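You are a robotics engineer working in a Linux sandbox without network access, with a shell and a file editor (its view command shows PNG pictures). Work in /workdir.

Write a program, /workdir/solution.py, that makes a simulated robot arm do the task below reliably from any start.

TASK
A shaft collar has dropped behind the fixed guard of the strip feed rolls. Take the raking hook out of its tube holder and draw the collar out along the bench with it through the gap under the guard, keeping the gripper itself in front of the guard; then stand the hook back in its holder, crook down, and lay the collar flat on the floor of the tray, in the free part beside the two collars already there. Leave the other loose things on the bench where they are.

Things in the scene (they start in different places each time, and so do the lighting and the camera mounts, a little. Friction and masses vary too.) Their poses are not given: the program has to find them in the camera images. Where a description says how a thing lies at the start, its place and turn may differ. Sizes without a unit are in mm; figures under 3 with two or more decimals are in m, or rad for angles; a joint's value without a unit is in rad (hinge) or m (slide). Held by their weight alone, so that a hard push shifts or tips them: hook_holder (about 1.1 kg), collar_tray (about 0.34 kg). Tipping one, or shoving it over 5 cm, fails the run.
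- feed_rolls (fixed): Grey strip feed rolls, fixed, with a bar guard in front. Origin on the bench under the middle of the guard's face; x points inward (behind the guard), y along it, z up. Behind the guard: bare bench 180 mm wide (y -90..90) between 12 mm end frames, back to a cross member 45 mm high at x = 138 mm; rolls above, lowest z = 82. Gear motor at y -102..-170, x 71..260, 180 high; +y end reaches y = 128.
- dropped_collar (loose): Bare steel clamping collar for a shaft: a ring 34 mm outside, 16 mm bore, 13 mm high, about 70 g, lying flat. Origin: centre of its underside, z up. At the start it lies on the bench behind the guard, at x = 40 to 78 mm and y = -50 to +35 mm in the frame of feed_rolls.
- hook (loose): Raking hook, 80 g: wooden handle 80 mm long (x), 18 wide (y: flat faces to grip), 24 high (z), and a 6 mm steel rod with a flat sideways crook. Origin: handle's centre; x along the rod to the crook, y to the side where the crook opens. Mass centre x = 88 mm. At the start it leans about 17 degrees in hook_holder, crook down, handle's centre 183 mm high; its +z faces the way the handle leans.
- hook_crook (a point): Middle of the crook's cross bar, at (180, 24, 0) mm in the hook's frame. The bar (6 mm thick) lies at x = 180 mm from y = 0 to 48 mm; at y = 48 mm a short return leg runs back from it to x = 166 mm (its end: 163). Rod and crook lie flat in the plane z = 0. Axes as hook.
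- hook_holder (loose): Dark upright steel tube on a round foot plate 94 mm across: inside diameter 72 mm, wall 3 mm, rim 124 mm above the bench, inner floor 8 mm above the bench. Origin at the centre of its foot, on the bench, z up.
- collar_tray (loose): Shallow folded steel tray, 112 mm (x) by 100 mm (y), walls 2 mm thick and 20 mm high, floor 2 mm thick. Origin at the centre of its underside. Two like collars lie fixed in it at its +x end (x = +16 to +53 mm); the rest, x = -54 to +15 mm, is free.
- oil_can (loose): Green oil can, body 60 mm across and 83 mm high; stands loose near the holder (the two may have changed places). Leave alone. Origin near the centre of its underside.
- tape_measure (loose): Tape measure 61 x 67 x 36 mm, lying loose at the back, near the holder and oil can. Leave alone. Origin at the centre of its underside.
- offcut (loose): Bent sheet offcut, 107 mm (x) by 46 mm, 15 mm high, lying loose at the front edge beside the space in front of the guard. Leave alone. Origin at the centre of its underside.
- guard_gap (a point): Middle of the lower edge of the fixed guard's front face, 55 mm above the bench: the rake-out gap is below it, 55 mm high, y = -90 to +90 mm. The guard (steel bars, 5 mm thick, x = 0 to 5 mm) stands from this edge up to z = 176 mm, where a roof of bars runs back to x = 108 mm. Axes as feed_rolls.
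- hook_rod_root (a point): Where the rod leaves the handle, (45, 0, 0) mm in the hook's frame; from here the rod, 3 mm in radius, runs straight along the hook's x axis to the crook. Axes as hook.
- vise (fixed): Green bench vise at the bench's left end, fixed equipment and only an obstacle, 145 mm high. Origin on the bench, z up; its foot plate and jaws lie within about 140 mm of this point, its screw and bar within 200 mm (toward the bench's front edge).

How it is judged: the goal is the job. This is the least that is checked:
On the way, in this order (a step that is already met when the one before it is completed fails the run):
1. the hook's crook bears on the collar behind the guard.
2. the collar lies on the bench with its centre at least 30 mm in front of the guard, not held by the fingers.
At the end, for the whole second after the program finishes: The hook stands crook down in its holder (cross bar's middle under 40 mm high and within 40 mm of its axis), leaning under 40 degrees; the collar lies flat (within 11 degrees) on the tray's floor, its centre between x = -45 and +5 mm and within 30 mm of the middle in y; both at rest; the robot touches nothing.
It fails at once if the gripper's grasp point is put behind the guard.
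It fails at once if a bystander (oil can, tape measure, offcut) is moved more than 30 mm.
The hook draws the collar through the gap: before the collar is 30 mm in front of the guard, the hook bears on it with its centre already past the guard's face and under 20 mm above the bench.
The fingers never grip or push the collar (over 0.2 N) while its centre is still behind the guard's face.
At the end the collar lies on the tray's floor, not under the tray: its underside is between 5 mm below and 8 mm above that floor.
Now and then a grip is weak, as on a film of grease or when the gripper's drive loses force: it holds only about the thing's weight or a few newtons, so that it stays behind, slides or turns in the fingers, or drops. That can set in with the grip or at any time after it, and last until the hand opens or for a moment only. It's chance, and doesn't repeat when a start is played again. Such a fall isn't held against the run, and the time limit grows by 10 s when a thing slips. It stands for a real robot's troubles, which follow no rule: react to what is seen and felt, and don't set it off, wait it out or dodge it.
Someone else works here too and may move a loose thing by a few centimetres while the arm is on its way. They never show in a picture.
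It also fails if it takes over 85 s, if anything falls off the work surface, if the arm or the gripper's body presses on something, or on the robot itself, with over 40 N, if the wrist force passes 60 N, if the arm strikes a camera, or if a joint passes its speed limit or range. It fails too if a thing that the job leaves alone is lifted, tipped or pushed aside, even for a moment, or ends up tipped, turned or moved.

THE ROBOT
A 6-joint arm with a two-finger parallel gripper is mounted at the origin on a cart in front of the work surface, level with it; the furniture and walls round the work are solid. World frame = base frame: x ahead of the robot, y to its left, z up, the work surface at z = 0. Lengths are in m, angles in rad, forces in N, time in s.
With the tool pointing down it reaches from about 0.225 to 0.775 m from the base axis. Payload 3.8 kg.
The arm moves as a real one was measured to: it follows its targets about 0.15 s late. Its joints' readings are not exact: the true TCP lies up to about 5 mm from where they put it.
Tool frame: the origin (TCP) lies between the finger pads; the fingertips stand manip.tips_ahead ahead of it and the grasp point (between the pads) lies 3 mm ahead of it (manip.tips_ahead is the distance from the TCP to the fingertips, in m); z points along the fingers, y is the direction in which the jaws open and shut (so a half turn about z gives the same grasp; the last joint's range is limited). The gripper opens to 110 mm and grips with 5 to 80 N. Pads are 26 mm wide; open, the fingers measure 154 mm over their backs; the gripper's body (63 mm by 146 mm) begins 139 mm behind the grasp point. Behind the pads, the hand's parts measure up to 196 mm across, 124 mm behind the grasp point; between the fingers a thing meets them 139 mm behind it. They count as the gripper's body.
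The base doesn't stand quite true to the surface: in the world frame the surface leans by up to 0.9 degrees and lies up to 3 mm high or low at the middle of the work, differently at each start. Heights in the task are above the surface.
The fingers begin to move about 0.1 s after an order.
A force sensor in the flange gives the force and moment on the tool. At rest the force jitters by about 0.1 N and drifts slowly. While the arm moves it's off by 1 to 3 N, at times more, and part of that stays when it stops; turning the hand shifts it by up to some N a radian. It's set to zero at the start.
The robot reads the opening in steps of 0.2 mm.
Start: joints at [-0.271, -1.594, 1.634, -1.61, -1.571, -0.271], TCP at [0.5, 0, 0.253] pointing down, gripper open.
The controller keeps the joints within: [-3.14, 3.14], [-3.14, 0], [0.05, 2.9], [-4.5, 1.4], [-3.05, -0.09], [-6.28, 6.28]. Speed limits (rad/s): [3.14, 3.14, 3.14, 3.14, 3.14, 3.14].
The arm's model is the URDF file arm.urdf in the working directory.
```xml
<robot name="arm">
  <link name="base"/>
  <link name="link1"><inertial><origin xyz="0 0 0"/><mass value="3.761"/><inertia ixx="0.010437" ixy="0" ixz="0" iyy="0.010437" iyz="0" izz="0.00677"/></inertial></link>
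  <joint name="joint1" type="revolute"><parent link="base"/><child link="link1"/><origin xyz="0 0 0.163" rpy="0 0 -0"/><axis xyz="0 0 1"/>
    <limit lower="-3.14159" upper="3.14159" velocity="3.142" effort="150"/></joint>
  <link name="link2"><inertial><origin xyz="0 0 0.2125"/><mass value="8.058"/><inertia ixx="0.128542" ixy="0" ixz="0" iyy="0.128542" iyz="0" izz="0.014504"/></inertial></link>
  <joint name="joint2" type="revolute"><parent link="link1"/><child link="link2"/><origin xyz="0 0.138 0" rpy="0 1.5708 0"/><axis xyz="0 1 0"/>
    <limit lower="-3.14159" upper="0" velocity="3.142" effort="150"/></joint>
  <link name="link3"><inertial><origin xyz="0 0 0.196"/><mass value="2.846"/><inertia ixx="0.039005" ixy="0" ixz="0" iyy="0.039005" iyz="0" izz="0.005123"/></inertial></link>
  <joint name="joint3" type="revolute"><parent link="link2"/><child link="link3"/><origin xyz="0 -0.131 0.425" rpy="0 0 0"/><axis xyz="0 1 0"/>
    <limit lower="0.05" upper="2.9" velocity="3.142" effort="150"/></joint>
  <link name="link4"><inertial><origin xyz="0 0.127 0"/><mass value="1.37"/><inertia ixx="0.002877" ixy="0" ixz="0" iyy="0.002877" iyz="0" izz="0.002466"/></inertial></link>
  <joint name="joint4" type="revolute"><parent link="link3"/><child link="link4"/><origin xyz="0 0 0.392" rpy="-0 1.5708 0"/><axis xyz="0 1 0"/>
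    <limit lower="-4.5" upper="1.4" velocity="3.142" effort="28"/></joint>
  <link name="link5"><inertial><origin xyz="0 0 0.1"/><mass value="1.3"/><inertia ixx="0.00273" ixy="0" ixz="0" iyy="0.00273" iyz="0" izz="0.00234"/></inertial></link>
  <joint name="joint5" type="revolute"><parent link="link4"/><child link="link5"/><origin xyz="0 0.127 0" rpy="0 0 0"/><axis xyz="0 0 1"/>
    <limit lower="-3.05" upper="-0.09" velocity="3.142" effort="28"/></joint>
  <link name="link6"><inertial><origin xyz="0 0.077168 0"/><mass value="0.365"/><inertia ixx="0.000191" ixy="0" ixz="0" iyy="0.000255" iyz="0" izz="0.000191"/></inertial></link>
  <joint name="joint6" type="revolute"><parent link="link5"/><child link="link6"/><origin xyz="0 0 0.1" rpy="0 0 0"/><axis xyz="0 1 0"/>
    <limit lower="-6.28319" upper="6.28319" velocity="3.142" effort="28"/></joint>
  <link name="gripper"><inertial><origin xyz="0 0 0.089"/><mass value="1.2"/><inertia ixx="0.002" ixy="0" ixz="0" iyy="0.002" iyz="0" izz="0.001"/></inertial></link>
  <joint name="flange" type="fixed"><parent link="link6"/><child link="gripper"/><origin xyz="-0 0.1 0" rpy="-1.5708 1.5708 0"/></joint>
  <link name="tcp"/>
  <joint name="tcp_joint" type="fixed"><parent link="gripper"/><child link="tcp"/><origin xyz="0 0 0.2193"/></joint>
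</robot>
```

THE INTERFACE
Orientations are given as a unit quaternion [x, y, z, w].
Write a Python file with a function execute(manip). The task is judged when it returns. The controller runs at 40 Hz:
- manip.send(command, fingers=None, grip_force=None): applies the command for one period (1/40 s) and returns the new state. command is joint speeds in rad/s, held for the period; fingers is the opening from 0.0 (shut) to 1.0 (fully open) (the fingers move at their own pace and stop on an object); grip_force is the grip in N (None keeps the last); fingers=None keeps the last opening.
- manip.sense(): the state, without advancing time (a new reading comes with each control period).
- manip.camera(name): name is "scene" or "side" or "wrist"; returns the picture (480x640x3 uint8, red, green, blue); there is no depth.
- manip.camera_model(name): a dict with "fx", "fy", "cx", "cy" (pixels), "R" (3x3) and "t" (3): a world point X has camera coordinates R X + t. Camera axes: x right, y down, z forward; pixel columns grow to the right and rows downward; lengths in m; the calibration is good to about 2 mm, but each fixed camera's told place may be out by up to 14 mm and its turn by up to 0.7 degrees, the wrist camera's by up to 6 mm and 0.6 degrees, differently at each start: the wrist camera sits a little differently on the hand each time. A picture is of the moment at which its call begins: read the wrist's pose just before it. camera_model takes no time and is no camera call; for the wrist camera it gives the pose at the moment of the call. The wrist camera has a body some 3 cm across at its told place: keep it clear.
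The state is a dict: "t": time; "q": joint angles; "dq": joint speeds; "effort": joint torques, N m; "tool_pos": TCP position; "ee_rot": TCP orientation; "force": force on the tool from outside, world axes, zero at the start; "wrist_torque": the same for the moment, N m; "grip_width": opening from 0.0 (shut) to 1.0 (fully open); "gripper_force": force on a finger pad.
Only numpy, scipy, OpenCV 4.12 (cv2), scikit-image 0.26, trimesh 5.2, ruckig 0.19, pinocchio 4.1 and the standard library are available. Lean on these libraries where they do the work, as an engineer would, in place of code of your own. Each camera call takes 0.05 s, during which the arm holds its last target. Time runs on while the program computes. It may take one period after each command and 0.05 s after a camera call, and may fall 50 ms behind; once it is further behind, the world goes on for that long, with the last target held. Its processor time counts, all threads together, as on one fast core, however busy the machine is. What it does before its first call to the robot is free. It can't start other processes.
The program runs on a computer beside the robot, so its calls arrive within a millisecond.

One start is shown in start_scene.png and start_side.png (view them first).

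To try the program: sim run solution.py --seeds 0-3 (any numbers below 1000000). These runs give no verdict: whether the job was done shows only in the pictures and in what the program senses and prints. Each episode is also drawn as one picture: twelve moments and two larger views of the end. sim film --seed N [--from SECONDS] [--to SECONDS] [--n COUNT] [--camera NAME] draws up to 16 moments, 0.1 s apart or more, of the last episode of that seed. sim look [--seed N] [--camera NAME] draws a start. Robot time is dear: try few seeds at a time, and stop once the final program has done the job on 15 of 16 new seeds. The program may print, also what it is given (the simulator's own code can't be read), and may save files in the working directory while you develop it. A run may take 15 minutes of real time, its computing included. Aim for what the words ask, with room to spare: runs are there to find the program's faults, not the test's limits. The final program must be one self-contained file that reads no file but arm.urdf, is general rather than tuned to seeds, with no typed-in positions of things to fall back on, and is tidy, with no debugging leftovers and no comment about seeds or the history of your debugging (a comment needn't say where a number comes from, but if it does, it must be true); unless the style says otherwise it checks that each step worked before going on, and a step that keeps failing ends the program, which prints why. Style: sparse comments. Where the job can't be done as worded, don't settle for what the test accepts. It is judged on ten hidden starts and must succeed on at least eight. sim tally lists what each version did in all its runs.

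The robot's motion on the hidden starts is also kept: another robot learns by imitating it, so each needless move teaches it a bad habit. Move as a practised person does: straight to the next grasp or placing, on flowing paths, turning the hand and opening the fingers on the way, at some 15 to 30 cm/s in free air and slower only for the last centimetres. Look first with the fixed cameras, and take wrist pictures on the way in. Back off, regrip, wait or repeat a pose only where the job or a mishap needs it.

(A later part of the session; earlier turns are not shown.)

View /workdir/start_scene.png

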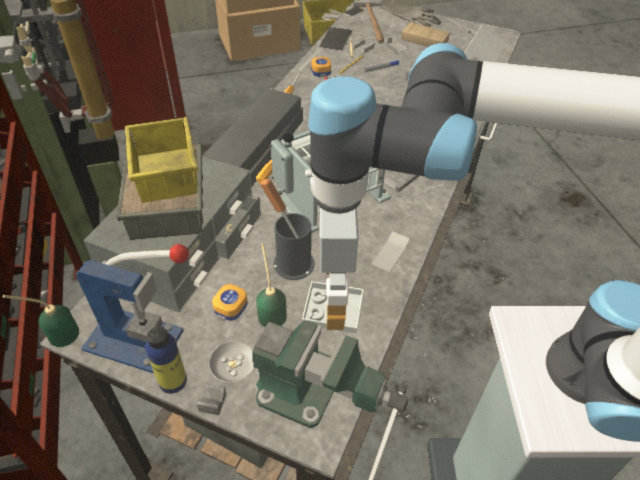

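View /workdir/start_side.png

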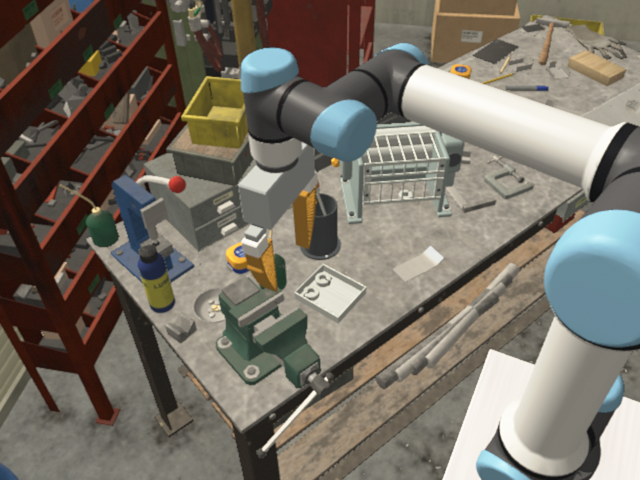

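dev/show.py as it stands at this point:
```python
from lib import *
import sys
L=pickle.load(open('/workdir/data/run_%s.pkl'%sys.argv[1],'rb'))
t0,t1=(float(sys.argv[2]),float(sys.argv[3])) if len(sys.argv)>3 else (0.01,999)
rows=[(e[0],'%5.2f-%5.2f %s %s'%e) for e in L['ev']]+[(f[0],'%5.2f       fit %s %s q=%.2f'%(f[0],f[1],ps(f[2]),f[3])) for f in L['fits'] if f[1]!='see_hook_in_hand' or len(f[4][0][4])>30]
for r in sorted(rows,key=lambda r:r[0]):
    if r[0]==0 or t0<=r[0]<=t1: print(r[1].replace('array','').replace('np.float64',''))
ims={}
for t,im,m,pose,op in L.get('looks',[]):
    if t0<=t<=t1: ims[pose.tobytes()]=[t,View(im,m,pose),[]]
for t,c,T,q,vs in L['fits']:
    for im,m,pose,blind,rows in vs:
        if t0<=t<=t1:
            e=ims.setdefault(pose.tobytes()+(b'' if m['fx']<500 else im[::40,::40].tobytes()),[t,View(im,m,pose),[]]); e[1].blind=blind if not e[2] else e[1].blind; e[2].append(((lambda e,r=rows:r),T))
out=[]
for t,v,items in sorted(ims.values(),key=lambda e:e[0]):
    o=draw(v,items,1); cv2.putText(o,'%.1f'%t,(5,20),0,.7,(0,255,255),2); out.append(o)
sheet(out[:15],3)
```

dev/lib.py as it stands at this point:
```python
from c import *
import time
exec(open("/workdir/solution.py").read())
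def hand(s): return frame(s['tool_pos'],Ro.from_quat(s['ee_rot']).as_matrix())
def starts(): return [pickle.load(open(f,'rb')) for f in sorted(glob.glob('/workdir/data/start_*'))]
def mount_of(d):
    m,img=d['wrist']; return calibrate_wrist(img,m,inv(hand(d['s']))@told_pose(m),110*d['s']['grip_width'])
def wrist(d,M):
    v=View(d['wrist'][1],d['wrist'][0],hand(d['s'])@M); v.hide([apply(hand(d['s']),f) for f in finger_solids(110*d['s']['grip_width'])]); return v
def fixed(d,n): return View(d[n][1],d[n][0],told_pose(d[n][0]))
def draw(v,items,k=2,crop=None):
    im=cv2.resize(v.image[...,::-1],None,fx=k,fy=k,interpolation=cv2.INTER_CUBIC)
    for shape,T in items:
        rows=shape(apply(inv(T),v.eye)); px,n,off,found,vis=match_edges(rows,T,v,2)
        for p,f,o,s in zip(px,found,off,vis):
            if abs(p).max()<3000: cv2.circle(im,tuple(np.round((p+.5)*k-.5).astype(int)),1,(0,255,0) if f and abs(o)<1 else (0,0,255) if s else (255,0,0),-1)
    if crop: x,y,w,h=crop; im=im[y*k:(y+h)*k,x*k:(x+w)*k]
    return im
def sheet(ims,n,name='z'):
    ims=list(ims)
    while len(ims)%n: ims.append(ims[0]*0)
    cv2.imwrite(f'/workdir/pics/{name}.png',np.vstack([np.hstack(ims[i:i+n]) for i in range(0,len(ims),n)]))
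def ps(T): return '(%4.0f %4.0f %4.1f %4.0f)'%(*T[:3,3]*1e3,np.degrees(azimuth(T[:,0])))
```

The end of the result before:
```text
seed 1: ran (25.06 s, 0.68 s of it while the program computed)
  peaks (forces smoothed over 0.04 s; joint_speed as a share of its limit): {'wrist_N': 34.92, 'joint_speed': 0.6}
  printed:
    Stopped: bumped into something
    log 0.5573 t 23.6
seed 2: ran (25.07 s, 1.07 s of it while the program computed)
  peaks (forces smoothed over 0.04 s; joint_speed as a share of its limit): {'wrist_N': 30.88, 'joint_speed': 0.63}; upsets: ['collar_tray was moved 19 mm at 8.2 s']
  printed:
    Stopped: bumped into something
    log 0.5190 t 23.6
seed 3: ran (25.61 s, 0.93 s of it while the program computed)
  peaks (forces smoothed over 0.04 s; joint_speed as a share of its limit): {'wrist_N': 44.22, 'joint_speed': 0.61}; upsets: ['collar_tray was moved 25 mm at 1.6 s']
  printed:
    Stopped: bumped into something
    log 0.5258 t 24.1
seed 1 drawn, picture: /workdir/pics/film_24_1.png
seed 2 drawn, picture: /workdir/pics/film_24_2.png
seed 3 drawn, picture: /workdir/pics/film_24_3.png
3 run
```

```bash
cd /workdir/dev; for k in 0.5573 0.5190 0.5258; do python show.py $k | cut -c1-130| grep -v -e travel; python - <<E
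from lib import *
L=pickle.load(open('/workdir/data/run_$k.pkl','rb'))
for s,p,f in L['steps'][-14:]: print(round(s['t'],2),np.round(s['force'],1),round(s['tool_pos'][2]*1e3,2),round(p[2]*1e3,2))
G=None
t=[e[0] for e in L['ev'] if e[2]=='move'][7]
for s,p,f in [x for x in L['steps'] if t<x[0]['t']<t+3][::4]: print(round(s['t'],2),np.round(s['force'],1),np.round(s['wrist_torque'],2),round(s['tool_pos'][2]*1e3,1),round(p[4]/DEG,1))
E
done
```

View /workdir/pics/z.png

```text
 0.00- 0.00 __init__ None
 0.00- 4.42 take_hook None
 0.00       fit calibrate_wrist (  -4    2 -2.0   -0) q=0.96
 0.00       fit survey ( 452 -139 -0.4   -3) q=0.89
 0.00       fit survey ( 462 -138  2.0   -2) q=0.75
 0.00       fit <genexpr> ( 426 -363 -0.3  -55) q=0.83
 0.00       fit <genexpr> ( 426 -363 -0.3  -55) q=0.83
 0.00       fit find_holder ( 587 -228 -0.9   -0) q=0.87
 0.00       fit find_standing_hook ( 628 -266 173.1  161) q=1.00
 0.00       fit survey ( 355 -268  1.6 -100) q=0.85
 0.00       fit find_collar ( 442 -414 -0.0  -55) q=0.96
 0.00       fit find_oil_can ( 631  -88 -1.0   -0) q=0.57
 0.75- 0.75 move (([ 616., -251.,  256.]), ([152., -12.,  -5.]), (0.0))
 2.50       fit find_holder ( 588 -227 -1.2   -0) q=0.86
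 2.58       fit find_standing_hook ( 630 -267 172.6  158) q=0.86
 2.92- 2.92 move (([ 623., -256.,  231.]), ([149., -11.,  -5.]), 0)
 3.25       fit find_holder ( 587 -228 -0.6   -0) q=0.96
 3.35- 3.35 move (([ 630., -266.,  173.]), ([150., -12.,  -5.]), 0)
 3.35       fit find_standing_hook ( 630 -266 173.2  159) q=0.93
 4.15- 4.42 grip 15.690678733031676
 4.42- 4.42 move (([ 652., -276.,  317.]), ([150., -12.,  -5.]), 0)
 4.42- 4.50 plan_rake (([-0.06,  0.06,  0.  ]), (-0.2617993877991494))
 4.42-13.28 rake None
 4.60- 4.60 move (([ 377., -150.,  193.]), ([290.,  38.,  -0.]), (0.16))
 5.78- 5.78 see_hook_in_hand (([-0.4, -0.1, -1. ]), (38.3), ([-111.9,  -23.9,  140.3]))
 5.78       fit see_hook_in_hand ( 639 -270 338.7  165) q=0.92
 7.15- 7.15 move (([ 384., -171.,   78.]), ([290.,  36.,   0.]), 0)
 7.65- 7.65 see_hook_in_hand (([-0.2,  0. , -0.5]), (38.8), ([-112.9,  -24.9,  139.8]))
 7.65       fit see_hook_in_hand ( 380 -154 182.4  -71) q=0.71
 7.72       fit see_rolls ( 423 -361  3.9  -54) q=0.85
 7.80       fit see_flat ( 351 -267  2.5 -100) q=0.89
 7.83- 7.90 plan_rake (([-0.06,  0.05,  0.  ]), (-0.10471975511965978))
 7.83       fit find_collar ( 441 -411  4.1  -54) q=1.00
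 8.45- 8.45 see_hook_in_hand (([-0.2,  0.2, -0.4]), (38.8), ([-112.9,  -24.3,  139.9]))
 8.45       fit see_hook_in_hand ( 355 -180 82.8  -63) q=0.80
 8.53- 8.53 move (([ 394., -270.,   66.]), ([300.,  39.,  -0.]), 0)
 8.53       fit see_rolls ( 422 -359  6.1  -54) q=0.00
 9.28       fit find_collar ( 440 -411  4.0  -54) q=0.95
 9.53- 9.53 move (([ 395., -273.,   53.]), ([300.,  35.,  -0.]), 0)
10.93-10.93 move (([ 395., -273.,   56.]), ([300.,  35.,  -0.]), 0)
11.20-11.20 move (([ 376., -141.,   67.]), ([300.,  30.,  -0.]), 0)
12.75-12.75 move (([ 378., -145.,  107.]), ([300.,  30.,  -0.]), 0)
13.28-17.57 stow_hook None
13.28       fit find_collar ( 422 -284  3.1  -54) q=1.00
13.45-13.45 move (([ 589., -179.,  330.]), ([300., -26.,  -0.]), (0.16))
14.72-14.80 see_hook_in_hand (([-0.2, -0.1, -0.6]), (39.1), ([-113.8,  -23.2,  139.2]))
14.80       fit see_hook_in_hand ( 497 -165 389.8  -60) q=0.86
14.85       fit find_holder ( 588 -225 -0.5   -0) q=0.75
15.53-15.53 see_hook_in_hand (([-0.3, -0.1, -0.7]), (39.0), ([-113.6,  -23.8,  139.3]))
15.53       fit see_hook_in_hand ( 586 -177 336.4  -61) q=0.86
15.62-15.62 move (([ 592., -181.,  204.]), ([299., -26.,   0.]), 0)
15.62-15.62 move (([ 593., -183.,  186.]), ([299., -26.,   0.]), 0)
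15.62       fit find_holder ( 589 -225 -0.5   -0) q=0.82
17.57-17.57 move (([ 608., -210.,  249.]), ([299., -26.,   0.]), 0)
17.57-21.45 take_collar None
17.65-17.65 move (([ 421., -282.,  111.]), ([296.,   7.,   0.]), (0.08))
17.65-17.65 move (([ 421., -282.,   51.]), ([296.,   7.,   0.]), 0)
19.82-19.82 move (([ 419., -283.,   33.]), ([296.,   7.,   0.]), 0)
19.82-19.82 move (([ 419., -283.,   21.]), ([296.,   7.,   0.]), 0)
19.82       fit find_collar ( 420 -285  3.1  -54) q=0.98
21.18-21.18 halt [ 419.2 -283.1   26. ]
21.18-21.45 grip 30.055384615384614
21.45-21.45 move (([ 419., -283.,   66.]), ([296.,   7.,  -0.]), 0)
21.45-23.61 lay_collar EXC Mishap('bumped into something')
21.48-21.48 move (([ 440., -135.,   72.]), ([313.,   7.,   0.]), (0.02))
22.68-22.68 move (([ 436., -135.,   31.]), ([313.,   7.,   0.]), 0)
22.68-22.68 move (([ 436., -135.,   17.]), ([313.,   7.,   0.]), 0)
22.68       fit see_flat ( 458 -138  2.9   -2) q=0.76
23.58-23.58 halt [ 436.1 -135.    27.4]
23.61-23.61 halt [ 436.4 -135.2   27.1]
23.28 [-4.2  0.1  0. ] 46.67 33.36
23.31 [-3.7 -0.6 -0.4] 43.95 31.93
23.33 [-4.5 -0.1 -0.5] 41.4 30.7
23.36 [-4.2 -0.5 -0.5] 39.08 29.65
23.38 [-3.7 -0.3 -0.5] 36.99 28.79
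23.41 [-3.9 -0.3 -0.5] 35.18 28.08
23.43 [-3.7  0.1 -0.8] 33.57 27.44
23.46 [-3.9 -0.2 -0.6] 32.19 26.82
23.48 [-3.8 -0.5 -0.7] 30.98 26.2
23.51 [-3.5 -0.4 -0.6] 29.92 25.57
23.53 [-3.6 -0.4 -0.6] 29.05 24.95
23.56 [-4.1 -0.   0.2] 28.18 24.33
23.58 [-7.3  1.7 11.9] 27.44 23.71
23.61 [-9.9  3.8 27.9] 27.07 24.95
9.55 [-5.3  2.1  0.3] [1.57 0.96 0.04] 66.8 38.9
9.65 [-5.6  1.7  0.3] [1.62 0.99 0.04] 66.0 38.7
9.75 [-5.9  2.2  0.8] [1.64 1.01 0.04] 65.3 38.3
9.85 [-6.2  2.1  0.6] [1.64 1.01 0.04] 64.3 38.0
9.95 [-6.2  2.   0.1] [1.63 1.   0.05] 63.2 37.7
10.05 [-5.5  2.2  0.8] [1.62 0.98 0.05] 62.0 37.3
10.15 [-5.6  1.9  0.9] [1.61 0.98 0.04] 60.8 37.0
10.25 [-5.6  1.7  0.5] [1.59 0.97 0.05] 59.7 36.7
10.35 [-5.7  1.6  0.6] [1.58 0.96 0.04] 58.5 36.3
10.45 [-5.6  2.1  1. ] [1.57 0.96 0.04] 57.4 36.0
10.55 [-5.5  1.8  0.3] [1.57 0.95 0.04] 56.2 35.7
10.65 [-5.6  1.8  0.4] [1.55 0.94 0.04] 55.0 35.3
10.75 [-5.7  2.3  3.3] [0.69 0.6  0.02] 54.4 35.2
10.85 [-6.   2.5  3.7] [0.64 0.57 0.02] 53.9 35.2
10.95 [-5.7  2.5  3.8] [0.62 0.57 0.01] 53.8 35.2
11.05 [-5.6  2.1  3.4] [0.56 0.52 0.03] 53.8 35.2
11.15 [-5.3  1.5  0.9] [1.13 0.76 0.04] 54.5 35.2
11.3 [-5.7  1.7  0.1] [1.51 0.93 0.04] 55.8 35.2
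11.4 [-5.4  1.2  0.1] [1.48 0.92 0.03] 56.1 35.1
11.5 [-5.5  0.7 -0.1] [1.42 0.92 0.01] 56.3 34.8
11.6 [-6.4  1.1 -0.1] [ 1.39  0.96 -0.03] 56.8 34.4
11.7 [-6.   1.  -0.5] [1.41 0.9  0.02] 57.7 34.0
11.8 [-5.4  1.4  0.2] [1.39 0.89 0.03] 58.7 33.6
11.9 [-5.7  1.7  1.2] [1.39 0.88 0.02] 59.6 33.2
12.0 [-4.7  0.2  0.1] [1.2  0.81 0.02] 60.5 32.7
12.1 [-4.6  1.5  0. ] [1.01 0.73 0.01] 61.5 32.3
12.2 [-5.5  1.3  1.9] [0.81 0.65 0.01] 62.5 31.9
12.3 [-4.8  0.6  2.5] [0.6  0.57 0.  ] 63.5 31.5
12.4 [-5.  -0.1  3.1] [0.39 0.48 0.  ] 64.5 31.1
12.5 [-5.7  0.4  3.8] [0.19 0.39 0.  ] 65.5 30.7
 0.00- 0.00 __init__ None
 0.00- 4.72 take_hook None
 0.00       fit calibrate_wrist (   1    4  0.2    0) q=0.99
 0.00       fit survey ( 528 -150 -0.1  -33) q=0.85
 0.00       fit survey ( 519 -173 -0.2  -32) q=0.81
 0.00       fit <genexpr> ( 373  151  0.3  -25) q=0.33
 0.00       fit <genexpr> ( 454 -364 -1.1  -71) q=0.52
 0.00       fit find_holder ( 641 -137 -0.6   -0) q=0.80
 0.00       fit find_standing_hook ( 646 -185 181.6  123) q=1.00
 0.00       fit survey ( 359 -279 -2.4 -108) q=1.00
 0.00       fit find_collar ( 489 -418 -0.9  -71) q=0.73
 0.00       fit find_oil_can ( 607 -254 -0.9   -0) q=0.75
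 1.25- 1.25 move (([ 644., -155.,  261.]), ([109., -20.,  -6.]), (0.0))
 2.55       fit find_holder ( 642 -134 -0.0   -0) q=0.84
 2.65       fit find_standing_hook ( 649 -191 174.6  120) q=0.00
 2.98- 2.98 move (([ 645., -162.,  238.]), ([109., -20.,  -5.]), 0)
 3.27       fit find_holder ( 641 -135  0.7   -0) q=0.88
 3.35- 3.35 move (([ 648., -192.,  175.]), ([109., -12.,  -5.]), 0)
 3.35       fit find_standing_hook ( 648 -192 174.7  119) q=0.98
 4.45- 4.72 grip 15.690678733031676
 4.72- 4.72 move (([ 655., -213.,  319.]), ([109., -12.,  -5.]), 0)
 4.72- 4.75 plan_rake (([-6.0000000e-02,  6.9388939e-18,  0.0000000e+00]), (0.12458575715918502))
 4.72-13.35 rake None
 4.83- 4.83 move (([ 390., -155.,  192.]), ([-64.,  38.,  -0.]), (0.1))
 6.08- 6.08 see_hook_in_hand (([-0.8,  0.1, -0.3]), (39.2), ([-114.5,  -23.9,  139.2]))
 6.08       fit see_hook_in_hand ( 646 -210 328.1  111) q=0.94
 7.67- 7.67 move (([ 400., -174.,   78.]), ([-64.,  35.,  -0.]), 0)
 8.18- 8.18 see_hook_in_hand (([-0.5, -0.1,  0.1]), (39.3), ([-114.6,  -24.2,  139.4]))
 8.18       fit see_hook_in_hand ( 394 -159 178.9  -62) q=0.80
 8.28       fit see_rolls ( 454 -371  0.3  -70) q=0.89
 8.30       fit see_flat ( 354 -282 -1.5 -107) q=0.97
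 8.38- 8.40 plan_rake (([-6.0000000e-02,  6.9388939e-18,  0.0000000e+00]), (0.13623890178551043))
 8.38       fit find_collar ( 487 -424  0.5  -70) q=0.00
 8.72- 8.80 see_hook_in_hand (([-0.5, -0. ,  0.3]), (39.2), ([-114.3,  -24.5,  139.7]))
 8.72       fit see_hook_in_hand ( 397 -176 90.4  -63) q=0.96
 8.82- 8.82 move (([ 445., -275.,   61.]), ([-62.,  39.,  -0.]), 0)
 8.82       fit see_rolls ( 455 -369  1.8  -70) q=0.00
 9.62       fit find_collar ( 487 -425  0.5  -70) q=1.00
 9.93- 9.93 move (([ 445., -285.,   50.]), ([-62.,  35.,  -0.]), 0)
11.05-11.05 move (([ 445., -285.,   53.]), ([-62.,  35.,  -0.]), 0)
11.32-11.32 move (([ 384., -171.,   65.]), ([-62.,  30.,  -0.]), 0)
12.85-12.85 move (([ 386., -175.,  105.]), ([-62.,  30.,  -0.]), 0)
13.35-17.27 stow_hook None
13.35       fit find_collar ( 431 -315  0.0  -70) q=0.98
13.43-13.43 move (([642., -88., 332.]), ([-62., -26.,  -0.]), (0.06))
14.45-14.45 see_hook_in_hand (([-0.5, -0. ,  0. ]), (39.7), ([-115.5,  -23.8,  138.5]))
14.45       fit see_hook_in_hand ( 510 -134 273.4  -62) q=0.96
14.55       fit find_holder ( 642 -130 -0.2   -0) q=0.99
15.25-15.25 see_hook_in_hand (([-0.9, -0.1, -0.1]), (39.2), ([-114.9,  -23.7,  139.3]))
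15.25       fit see_hook_in_hand ( 638  -88 330.0  -62) q=0.92
15.32-15.32 move (([646., -88., 205.]), ([-62., -26.,   0.]), 0)
15.32-15.32 move (([647., -89., 187.]), ([-62., -26.,   0.]), 0)
15.32       fit find_holder ( 642 -131 -0.7   -0) q=0.87
17.27-17.27 move (([ 662., -117.,  250.]), ([-62., -26.,   0.]), 0)
17.27-21.35 take_collar None
17.32-17.32 move (([ 430., -313.,  108.]), ([-50.,   7.,   0.]), (0.04))
17.32-17.32 move (([ 430., -313.,   48.]), ([-50.,   7.,   0.]), 0)
19.73-19.73 move (([ 428., -314.,   30.]), ([-50.,   7.,   0.]), 0)
19.73-19.73 move (([ 428., -314.,   18.]), ([-50.,   7.,   0.]), 0)
19.73       fit find_collar ( 430 -316 -0.1  -70) q=1.00
21.07-21.07 halt [ 427.9 -314.1   22.8]
21.07-21.35 grip 29.834389140271494
21.35-21.35 move (([ 428., -314.,   63.]), ([-50.,   7.,  -0.]), 0)
21.35-23.62 lay_collar EXC Mishap('bumped into something')
21.38-21.38 move (([ 499., -161.,   70.]), ([-32.,   7.,   0.]), (0.02))
22.57-22.57 move (([ 512., -167.,   29.]), ([-32.,   7.,   0.]), 0)
22.57-22.57 move (([ 512., -167.,   15.]), ([-32.,   7.,   0.]), 0)
22.57       fit see_flat ( 531 -179  1.2  -32) q=0.56
23.60-23.60 halt [ 511.4 -167.1   26.5]
23.62-23.62 halt [ 511.8 -167.3   26.2]
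23.3 [-0.9 -0.6 -0.5] 47.83 33.36
23.32 [-0.6 -0.6 -0.9] 44.96 31.64
23.35 [-0.3 -0.6 -0.6] 42.22 30.22
23.38 [-0.7 -0.  -0.7] 39.69 28.99
23.4 [-0.6 -0.1 -1. ] 37.34 27.94
23.43 [-0.7 -1.  -0.8] 35.26 27.07
23.45 [-0.6 -0.9 -0.5] 33.45 26.36
23.48 [-0.6 -0.6 -0.8] 31.83 25.73
23.5 [-1.  -1.  -0.3] 30.43 25.1
23.52 [-1.1 -0.7 -0.6] 29.3 24.48
23.55 [-0.5 -0.9 -0.8] 28.28 23.86
23.57 [-0.5 -0.7  0. ] 27.31 23.24
23.6 [-4.5  1.2 13.4] 26.48 22.62
23.62 [-6.6  2.9 26.1] 26.17 23.9
9.95 [-1.7 -0.8 -0.4] [1.6  0.87 0.02] 59.8 39.8
10.05 [-1.8 -0.3  0.5] [1.64 0.9  0.02] 58.9 39.5
10.15 [-1.8 -0.2 -0.2] [1.67 0.89 0.03] 58.1 38.8
10.25 [-1.8 -0.7 -0. ] [1.65 0.88 0.03] 57.2 38.2
10.35 [-1.9 -0.2 -0.1] [1.63 0.87 0.03] 56.2 37.6
10.45 [-1.8 -0.2  0. ] [1.61 0.85 0.03] 55.1 36.9
10.55 [-1.7 -0.1 -0. ] [1.59 0.84 0.03] 54.0 36.3
10.65 [-1.4 -0.2 -0.1] [1.56 0.83 0.02] 52.9 35.6
10.75 [-1.4 -0.1 -0.1] [1.54 0.82 0.03] 51.8 35.0
10.85 [-1.7 -0.9  0.2] [1.51 0.8  0.02] 50.8 34.8
10.95 [-1.8 -0.5  2.3] [0.91 0.52 0.01] 50.6 34.8
11.05 [-1.8 -0.2  2.5] [0.83 0.46 0.02] 50.5 34.8
11.15 [-1.7 -0.4  2.2] [0.76 0.42 0.04] 50.6 34.8
11.25 [-1.9 -0.7  0.9] [1.04 0.57 0.03] 51.0 34.8
11.4 [-1.6 -0.7  0.1] [1.49 0.79 0.02] 52.6 34.8
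11.5 [-1.9 -1.  -0. ] [1.48 0.79 0.03] 53.0 34.7
11.6 [-1.6 -1.2 -0.3] [1.41 0.76 0.02] 53.1 34.5
11.7 [-1.3 -1.1 -0.3] [ 1.39  0.79 -0.04] 53.6 34.0
11.8 [-2.  -0.9  0.5] [1.39 0.75 0.01] 54.5 33.6
11.9 [-1.7 -1.2  0.6] [1.39 0.75 0.01] 55.5 33.2
12.0 [-1.3 -1.4  0.3] [1.38 0.74 0.01] 56.5 32.8
12.1 [-1.5 -0.6 -0.5] [1.36 0.72 0.03] 57.4 32.4
12.2 [-1.  -1.7  0.6] [1.16 0.62 0.02] 58.5 31.9
12.3 [-1.1 -1.3  1.2] [0.95 0.52 0.02] 59.5 31.5
12.4 [-1.3 -0.9  1.8] [0.75 0.41 0.03] 60.6 31.1
12.5 [-0.7 -2.6  1.6] [0.53 0.31 0.02] 61.7 30.7
12.6 [-1.6 -2.2  1.8] [0.36 0.22 0.03] 62.7 30.2
12.7 [-1.1 -2.2  3.1] [0.33 0.2  0.03] 63.7 29.9
12.8 [-1.3 -0.4  2.7] [0.4  0.24 0.02] 64.6 29.8
12.9 [-1.6 -0.8  2.5] [0.35 0.23 0.02] 65.0 29.8
 0.00- 0.00 __init__ None
 0.00- 4.58 take_hook None
 0.00       fit calibrate_wrist (   0   -1 -4.0   -0) q=0.93
 0.00       fit survey ( 510 -195  0.0   -7) q=0.73
 0.00       fit survey ( 512 -189  0.9   -5) q=0.85
 0.00       fit <genexpr> ( 443 -407 -0.6  -63) q=0.89
 0.00       fit <genexpr> ( 443 -407 -0.6  -63) q=0.89
 0.00       fit find_holder ( 624 -144 -0.5    0) q=0.84
 0.00       fit find_standing_hook ( 662 -186 173.3  156) q=1.00
 0.00       fit survey ( 358 -286 -3.5  -92) q=0.99
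 0.00       fit find_collar ( 454 -452 -0.2  -63) q=1.00
 0.00       fit find_oil_can ( 647 -278 -0.3    0) q=0.50
 0.93- 0.93 move (([ 651., -169.,  256.]), ([146., -13.,  -6.]), (0.0))
 2.61       fit find_holder ( 622 -142 -0.8    0) q=0.91
 2.68       fit find_standing_hook ( 660 -183 173.1  156) q=0.95
 3.03- 3.03 move (([ 653., -171.,  232.]), ([146., -12.,  -5.]), 0)
 3.36       fit find_holder ( 622 -143 -1.0    0) q=0.96
 3.43- 3.43 move (([ 660., -183.,  173.]), ([148., -12.,  -5.]), 0)
 3.43       fit find_standing_hook ( 660 -183 172.7  156) q=0.93
 4.31- 4.58 grip 15.690678733031676
 4.58- 4.58 move (([ 680., -195.,  317.]), ([148., -12.,  -5.]), 0)
 4.58- 4.58 plan_rake (([-0.06, -0.01,  0.  ]), (-0.015328838126780393))
 4.58-13.34 rake None
 4.61- 4.61 move (([ 363., -205.,  193.]), ([296.,  38.,  -0.]), (0.02))
 5.93- 5.93 see_hook_in_hand (([-0.9,  0. , -2.1]), (37.5), ([-110.5,  -23.9,  140.7]))
 5.93       fit see_hook_in_hand ( 666 -195 316.3  162) q=0.86
 7.28- 7.28 move (([ 373., -225.,   77.]), ([296.,  36.,   0.]), 0)
 7.78- 7.92 see_hook_in_hand (([-1.2,  0. , -2.4]), (37.6), ([-111. ,  -23.9,  140.2]))
 7.92       fit see_hook_in_hand ( 367 -208 179.8  -65) q=0.86
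 7.97       fit see_rolls ( 442 -407 -1.5  -61) q=0.95
 7.99       fit see_flat ( 353 -285 -3.4  -92) q=0.79
 8.04- 8.04 plan_rake (([-0.06, -0.01,  0.  ]), (-0.02476427928252693))
 8.04       fit find_collar ( 452 -450 -1.1  -61) q=1.00
 8.39- 8.47 see_hook_in_hand (([-1.2, -0. , -2.5]), (37.6), ([-111.1,  -23.3,  140.2]))
 8.47       fit see_hook_in_hand ( 370 -224 90.6  -63) q=0.82
 8.49- 8.49 move (([ 411., -309.,   63.]), ([297.,  39.,   0.]), 0)
 8.49       fit see_rolls ( 442 -405  0.1  -61) q=0.00
 9.22       fit find_collar ( 451 -450 -1.1  -61) q=1.00
 9.44- 9.44 move (([ 411., -310.,   46.]), ([297.,  36.,   0.]), 0)
11.17-11.17 move (([ 411., -310.,   49.]), ([297.,  36.,   0.]), 0)
11.44-11.44 move (([ 357., -215.,   59.]), ([297.,  31.,   0.]), 0)
12.79-12.79 move (([ 359., -219.,   99.]), ([297.,  31.,   0.]), 0)
13.34-17.39 stow_hook None
13.34       fit find_collar ( 403 -358 -2.4  -61) q=0.98
13.42-13.42 move (([621., -93., 328.]), ([297., -25.,   0.]), (0.06))
14.52-14.59 see_hook_in_hand (([-1.2, -0.1, -2.5]), (37.9), ([-111.8,  -23.7,  139.6]))
14.59       fit see_hook_in_hand ( 494 -156 277.9  -63) q=0.90
14.64       fit find_holder ( 622 -139 -0.2    0) q=1.00
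15.32-15.39 see_hook_in_hand (([-1.5, -0. , -2.9]), (37.7), ([-111.6,  -23.9,  139.5]))
15.39       fit see_hook_in_hand ( 617  -96 330.0  -63) q=0.92
15.42-15.42 move (([627., -94., 202.]), ([297., -25.,   0.]), 0)
15.42-15.42 move (([628., -96., 184.]), ([297., -25.,   0.]), 0)
15.42       fit find_holder ( 624 -139 -1.6    0) q=0.94
17.39-17.39 move (([ 642., -122.,  247.]), ([297., -25.,   0.]), 0)
17.39-21.57 take_collar None
17.42-17.42 move (([ 403., -356.,  105.]), ([289.,   7.,   0.]), (0.0))
17.42-17.42 move (([ 403., -356.,   45.]), ([289.,   7.,   0.]), 0)
19.92-19.92 move (([ 401., -357.,   27.]), ([289.,   7.,   0.]), 0)
19.92-19.92 move (([ 401., -357.,   15.]), ([289.,   7.,   0.]), 0)
19.92       fit find_collar ( 402 -359 -2.4  -61) q=0.85
21.29-21.29 halt [ 401.  -356.8   19.9]
21.29-21.57 grip 29.61339366515837
21.57-21.57 move (([ 401., -357.,   60.]), ([289.,   7.,  -0.]), 0)
21.57-24.09 lay_collar EXC Mishap('bumped into something')
21.62-21.62 move (([ 490., -185.,   71.]), ([310.,   7.,   0.]), (0.02))
22.89-22.89 move (([ 473., -166.,   28.]), ([310.,   7.,   0.]), 0)
22.89-22.89 move (([ 473., -166.,   14.]), ([310.,   7.,   0.]), 0)
22.89       fit see_flat ( 494 -170  0.4   -5) q=0.80
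24.09-24.09 halt [ 472.7 -165.6   23.5]
23.77 [ 0.5 -1.3 -1.5] 41.42 29.41
23.79 [ 0.6 -0.7 -1.9] 38.86 28.18
23.82 [ 0.5 -0.5 -1.2] 36.55 27.12
23.84 [ 0.5 -0.2 -1.4] 34.45 26.26
23.87 [ 0.8 -0.5 -1.2] 32.61 25.55
23.89 [ 1.  -0.2 -1.1] 31.0 24.91
23.92 [ 0.5 -0.6 -1.1] 29.63 24.29
23.94 [ 0.7 -0.5 -0.9] 28.41 23.67
23.97 [ 0.7 -1.1 -1. ] 27.41 23.05
23.99 [ 0.3 -1.2 -1. ] 26.52 22.43
24.02 [ 0.9 -0.8 -1. ] 25.65 21.8
24.04 [ 1.  -0.8 -0.8] 24.87 21.18
24.07 [ 0.6 -0.7 -0.1] 24.12 20.56
24.09 [-3.8  1.9 16.8] 23.51 19.94
9.47 [ 0.3 -2.  -0.2] [1.54 0.81 0.03] 63.3 38.7
9.57 [ 0.5 -1.7  0. ] [1.59 0.83 0.02] 62.7 38.6
9.67 [ 0.3 -1.2 -0.2] [1.62 0.84 0.03] 62.0 38.5
9.77 [ 0.3 -1.   0.1] [1.63 0.85 0.03] 60.9 38.3
9.87 [-0.  -1.  -0.4] [1.62 0.85 0.02] 59.8 38.1
9.97 [ 0.3 -1.5 -0.5] [1.62 0.85 0.03] 58.6 38.0
10.07 [ 0.3 -0.8 -0.5] [1.61 0.84 0.03] 57.5 37.8
10.17 [ 0.4 -1.1 -0.3] [1.61 0.83 0.02] 56.3 37.6
10.27 [ 0.2 -1.7 -0.3] [1.59 0.83 0.02] 55.1 37.5
10.37 [-0.4 -1.1 -0.7] [1.59 0.83 0.02] 53.9 37.3
10.47 [-0.3 -1.1 -0.5] [1.59 0.83 0.02] 52.8 37.1
10.57 [ 0.1 -1.  -0.4] [1.57 0.82 0.03] 51.6 37.0
10.67 [ 0.2 -1.5 -0.5] [1.57 0.81 0.02] 50.4 36.8
10.77 [ 0.3 -1.4 -0.6] [1.57 0.82 0.02] 49.2 36.6
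10.87 [ 0.1 -1.2 -0.6] [1.55 0.81 0.02] 48.0 36.5
10.97 [-0.1 -0.7  2.6] [ 0.74  0.45 -0.01] 47.3 36.4
11.07 [-0.  -0.7  2.8] [0.63 0.4  0.  ] 46.7 36.4
11.17 [ 0.  -0.7  3.2] [ 0.58  0.38 -0.01] 46.5 36.4
11.27 [-0.2 -0.9  3.1] [ 0.53  0.36 -0.02] 46.5 36.4
11.37 [ 0.4 -1.3  1.5] [0.9  0.51 0.01] 47.0 36.4
11.52 [ 0.3 -1.1 -0.8] [1.55 0.81 0.02] 48.3 36.4
11.62 [ 0.2 -1.5 -0.5] [1.53 0.8  0.03] 48.7 36.3
11.72 [ 0.3 -1.5 -1. ] [1.47 0.77 0.03] 48.9 36.0
11.82 [ 0.3 -2.1 -1.6] [1.48 0.76 0.03] 49.5 35.5
11.92 [ 1.3 -1.6 -0.4] [1.44 0.75 0.02] 50.4 35.0
12.02 [ 0.6 -1.9 -0.9] [1.44 0.76 0.03] 51.4 34.5
12.12 [ 0.7 -1.3  0. ] [1.44 0.73 0.03] 52.5 34.0
12.22 [-0.2 -2.2  0.4] [1.22 0.64 0.04] 53.6 33.5
12.32 [ 0.3 -1.7  0.4] [0.99 0.53 0.04] 54.8 33.0
12.42 [ 1.  -1.8  0.6] [0.76 0.41 0.04] 56.0 32.5
```

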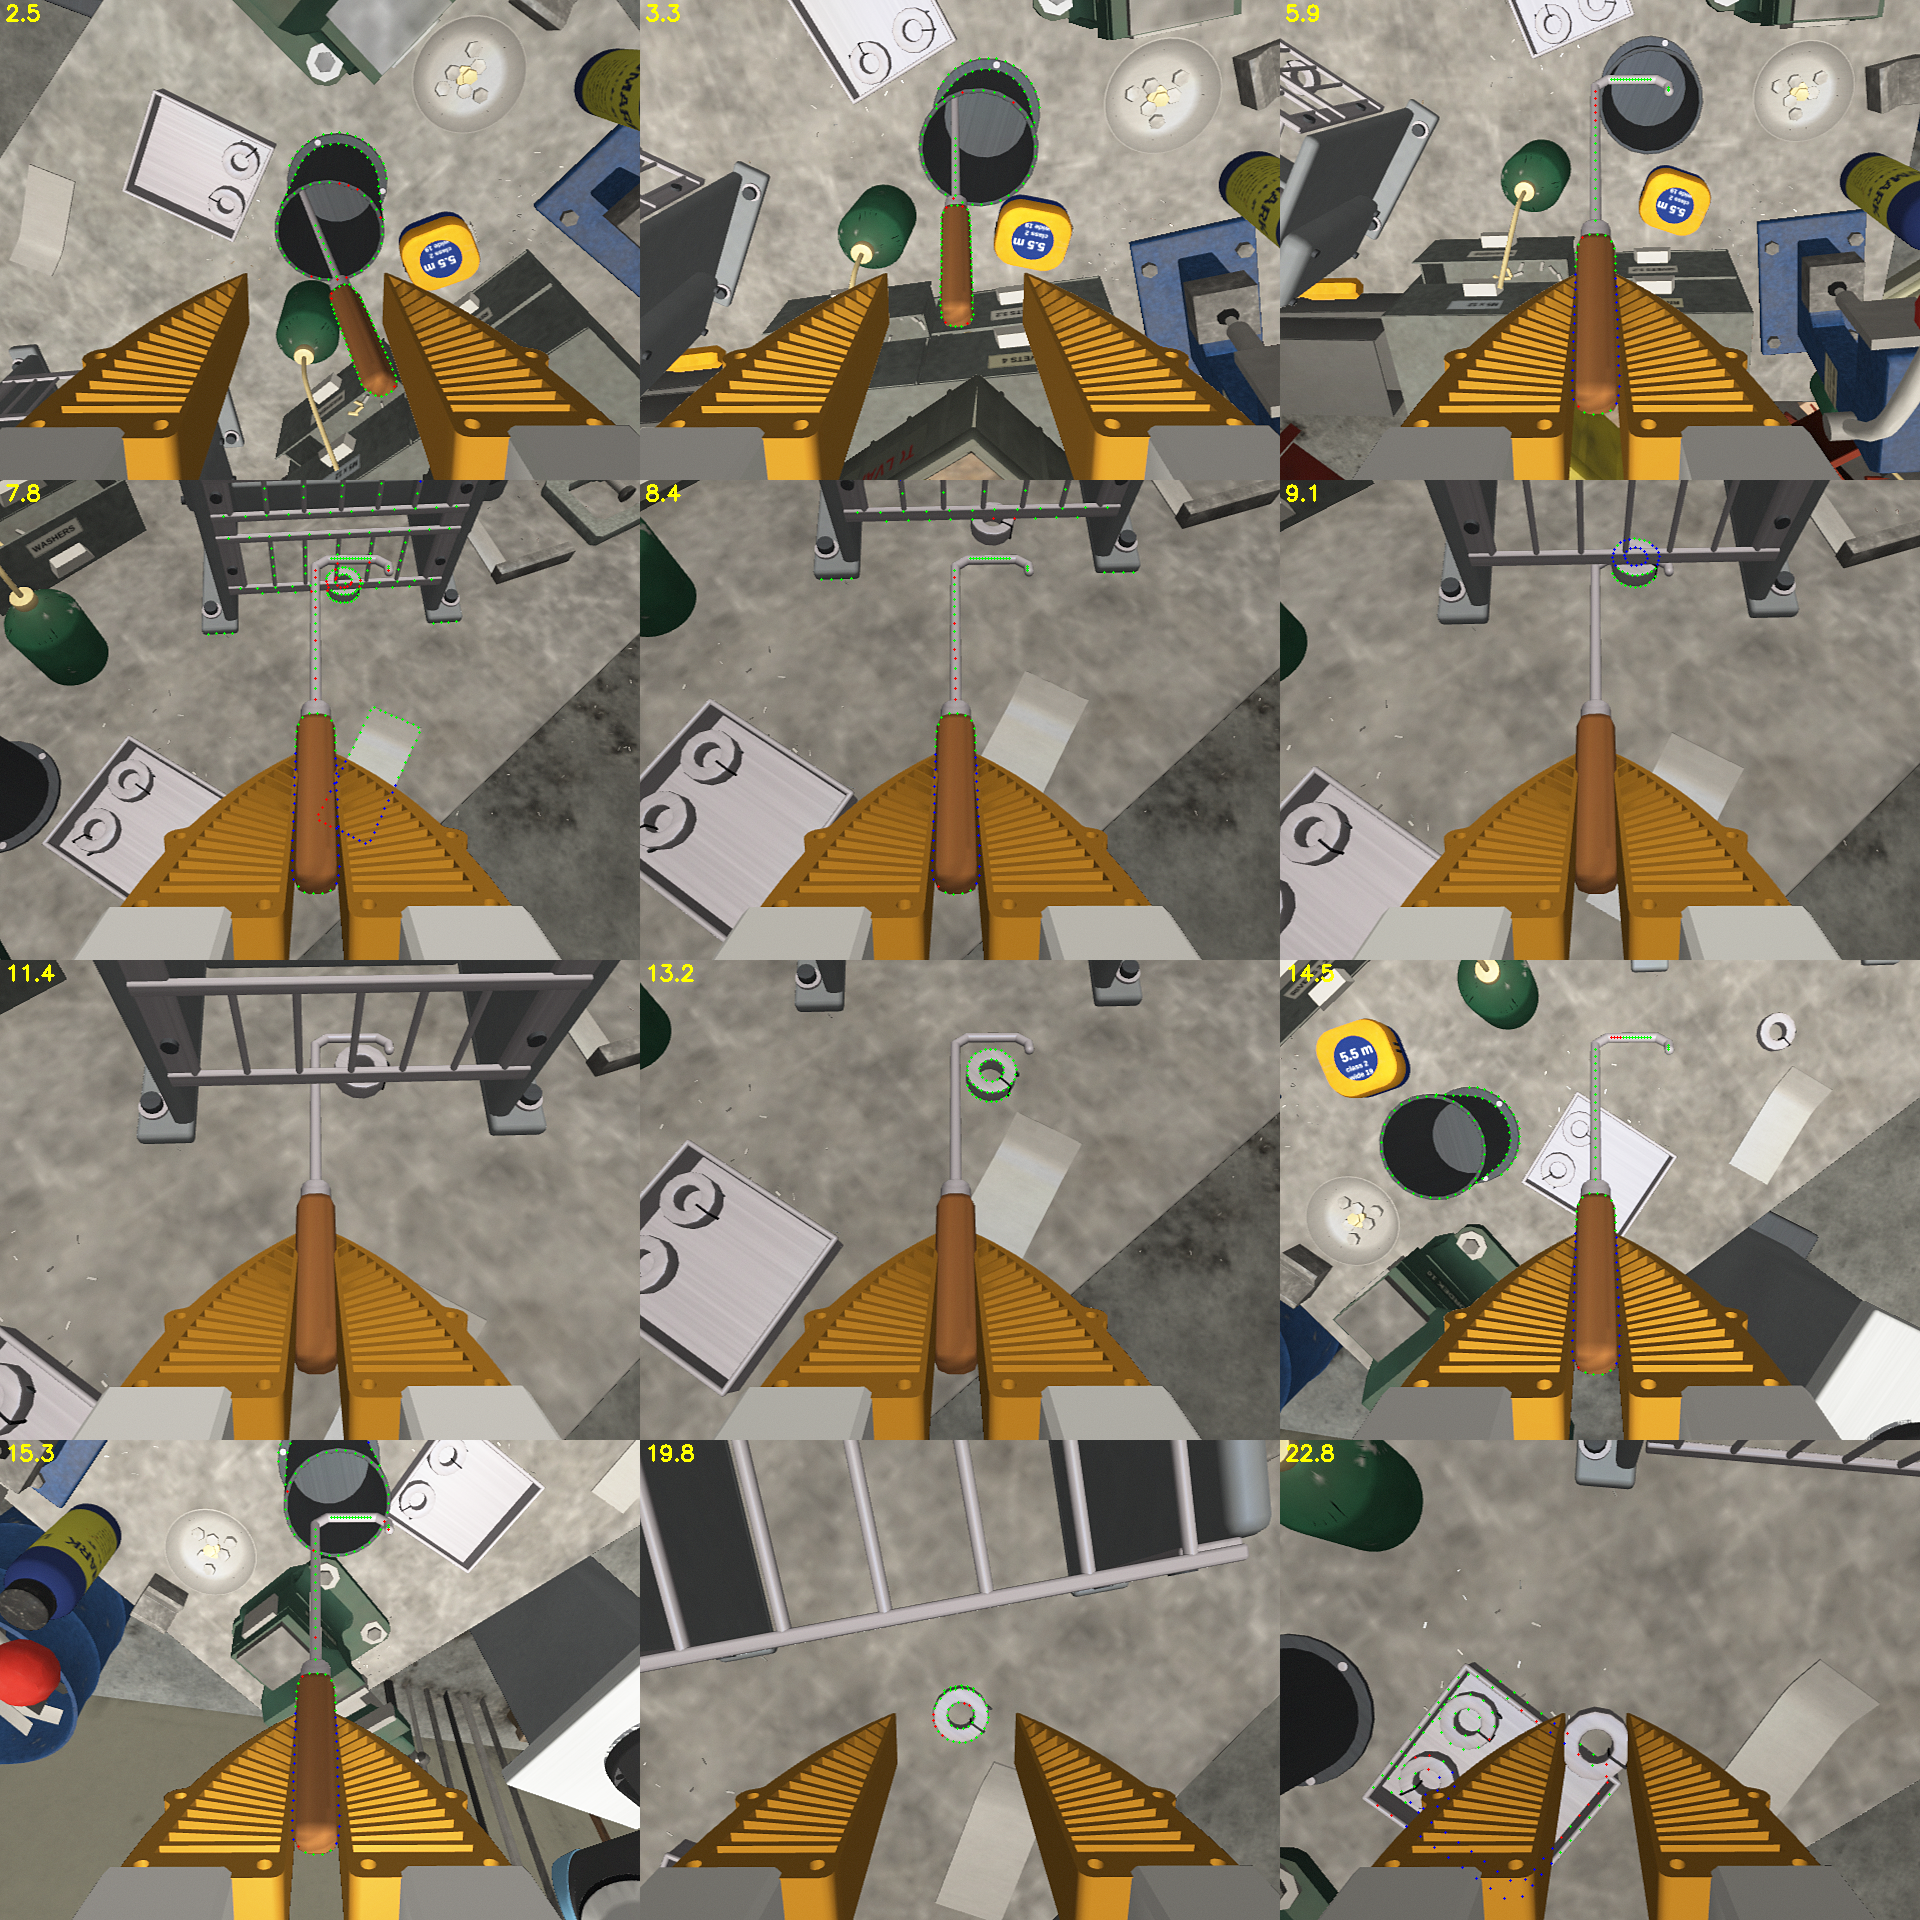

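```bash
cd /workdir/dev; python - <<'E'
from lib import *
for f in sorted(glob.glob('../data/run_*')):
    L=pickle.load(open(f,'rb')); q=np.array([s['q'] for s,_,_ in L['steps']]); t=np.array([s['t'] for s,_,_ in L['steps']])
    print(f,q.min(0).round(2),q.max(0).round(2),t[q[:,2].argmin()])
    g=[e[1] for e in L['ev'] if e[2]=='grip']
    for t0 in g: print([(round(s['gripper_force']),round(s['grip_width']*110,1)) for s,_,_ in L['steps'] if t0-.15<s['t']<t0+.6][::2])
    h=[e[0] for e in L['ev'] if e[2]=='halt']
    if h: print([round(s['force'][2],1) for s,_,_ in L['steps'] if h[0]-.1<s['t']<h[0]+.3])
class M:
    def sense(s): return L['steps'][0][0]
import os; os.chdir('..'); a=Arm(M())
def q3(p):
    q=a.q
    for b in np.linspace(a.pose,p,20): q=a.solve(q,b,4)
    return round(q[2],2)
for h in ((.65,-.1),(.65,-.23),(.63,-.28),(.68,-.29)):
    print(h,'stow',[[q3(hand_pose(hook_frame(y*DEG,l*DEG,-1,CROOK_MIDDLE,(*h,.15))@inv(hook_grip(38*DEG,-1)),y*DEG)) for y in (-130,-100,-70,-40)] for l in (13,0)],'lift',[q3(hand_pose(hook_frame(y*DEG,25*DEG,-1,CROOK_MIDDLE,(*h,.15))@inv(hook_grip(38*DEG,-1)),y*DEG)) for y in (90,120,150,180)])
E
```

```text
../data/run_0.5119.pkl [-0.83 -1.95  0.32 -3.35 -2.1  -1.99] [-0.22 -0.83  2.56 -0.73 -1.35  0.84] 14.125
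[(0, 36.9), (0, 20.1), (70, 15.7), (70, 15.7), (70, 15.7), (70, 15.7), (70, 15.7), (70, 15.7), (70, 15.7), (70, 15.7), (70, 15.7), (39, 15.7), (9, 17.2), (7, 17.5), (70, 15.0)]
../data/run_0.5190.pkl [-0.89 -2.06  0.38 -3.27 -1.96 -2.31] [-0.27 -0.84  2.57 -0.72 -1.31  0.59] 15.475
[(0, 43.1), (0, 29.2), (60, 15.7), (60, 15.7), (60, 15.7), (60, 15.7), (60, 15.7), (60, 15.7), (60, 15.7), (60, 15.7), (60, 15.7), (60, 15.7), (60, 15.7), (60, 15.7), (60, 15.7)]
[(3, 49.1), (5, 32.3), (41, 29.8), (41, 29.8), (41, 29.8), (41, 29.8), (40, 29.8), (40, 29.8), (40, 29.8), (40, 29.8), (40, 29.8), (40, 29.8), (40, 29.8), (40, 29.8), (40, 29.8)]
[np.float64(0.7), np.float64(1.3), np.float64(2.3), np.float64(3.6), np.float64(5.1), np.float64(6.9), np.float64(8.9), np.float64(9.7), np.float64(9.8), np.float64(7.7), np.float64(6.0), np.float64(4.6), np.float64(4.0), np.float64(2.8), np.float64(2.8), np.float64(2.6)]
../data/run_0.5258.pkl [-0.96 -2.02  0.6  -3.25 -2.01 -6.04] [-0.27 -0.95  2.64 -0.84 -1.33 -0.27] 15.5667
[(0, 36.9), (0, 20.1), (60, 15.7), (60, 15.7), (60, 15.7), (60, 15.7), (60, 15.7), (60, 15.7), (60, 15.7), (60, 15.7), (60, 15.7), (60, 15.7), (60, 15.7), (60, 15.7), (60, 15.7)]
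[(3, 48.8), (4, 32.3), (41, 29.6), (41, 29.6), (41, 29.6), (41, 29.6), (40, 29.6), (40, 29.6), (40, 29.6), (40, 29.6), (40, 29.6), (40, 29.6), (40, 29.6), (40, 29.6), (40, 29.6)]
[np.float64(0.4), np.float64(1.3), np.float64(2.4), np.float64(3.1), np.float64(5.4), np.float64(7.0), np.float64(8.7), np.float64(10.1), np.float64(9.9), np.float64(7.7), np.float64(5.7), np.float64(4.3), np.float64(4.0), np.float64(2.4), np.float64(2.2), np.float64(2.4)]
../data/run_0.5573.pkl [-0.84 -1.96  0.49 -3.25 -2.08 -6.06] [-0.27 -0.91  2.7  -0.74 -1.38 -0.27] 15.725
[(0, 43.1), (0, 29.2), (60, 15.7), (60, 15.7), (60, 15.7), (60, 15.7), (60, 15.7), (60, 15.7), (60, 15.7), (60, 15.7), (60, 15.7), (60, 15.7), (60, 15.7), (60, 15.7), (60, 15.7)]
[(3, 49.1), (7, 32.3), (41, 30.1), (41, 30.1), (41, 30.1), (41, 30.1), (40, 30.1), (40, 29.8), (40, 29.8), (40, 29.8), (40, 29.8), (40, 29.8), (40, 29.8), (40, 29.8), (40, 29.8)]
[np.float64(1.6), np.float64(2.6), np.float64(3.4), np.float64(5.3), np.float64(7.4), np.float64(9.1), np.float64(10.5), np.float64(10.5), np.float64(8.6), np.float64(6.6), np.float64(5.3), np.float64(4.4), np.float64(3.3), np.float64(3.4), np.float64(3.2)]
(0.65, -0.1) stow [[np.float64(1.15), np.float64(0.88), np.float64(0.55), np.float64(0.18)], [np.float64(1.33), np.float64(0.82), np.float64(-1.11), np.float64(21.49)]] lift [np.float64(1.13), np.float64(1.13), np.float64(1.1), np.float64(1.05)]
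(0.65, -0.23) stow [[np.float64(0.94), np.float64(0.58), np.float64(0.14), np.float64(-1.66)], [np.float64(1.06), np.float64(0.29), np.float64(12.96), np.float64(41.19)]] lift [np.float64(1.01), np.float64(1.0), np.float64(0.95), np.float64(0.89)]
(0.63, -0.28) stow [[np.float64(0.89), np.float64(0.52), np.float64(0.08), np.float64(12.62)], [np.float64(0.98), np.float64(-1.15), np.float64(12.54), np.float64(12.81)]] lift [np.float64(1.01), np.float64(0.99), np.float64(0.94), np.float64(0.88)]
(0.68, -0.29) stow [[np.float64(0.65), np.float64(-1.48), np.float64(-0.34), np.float64(-7.68)], [np.float64(0.79), np.float64(0.07), np.float64(107.35), np.float64(10.06)]] lift [np.float64(0.79), np.float64(0.76), np.float64(0.69), np.float64(0.6)]
```

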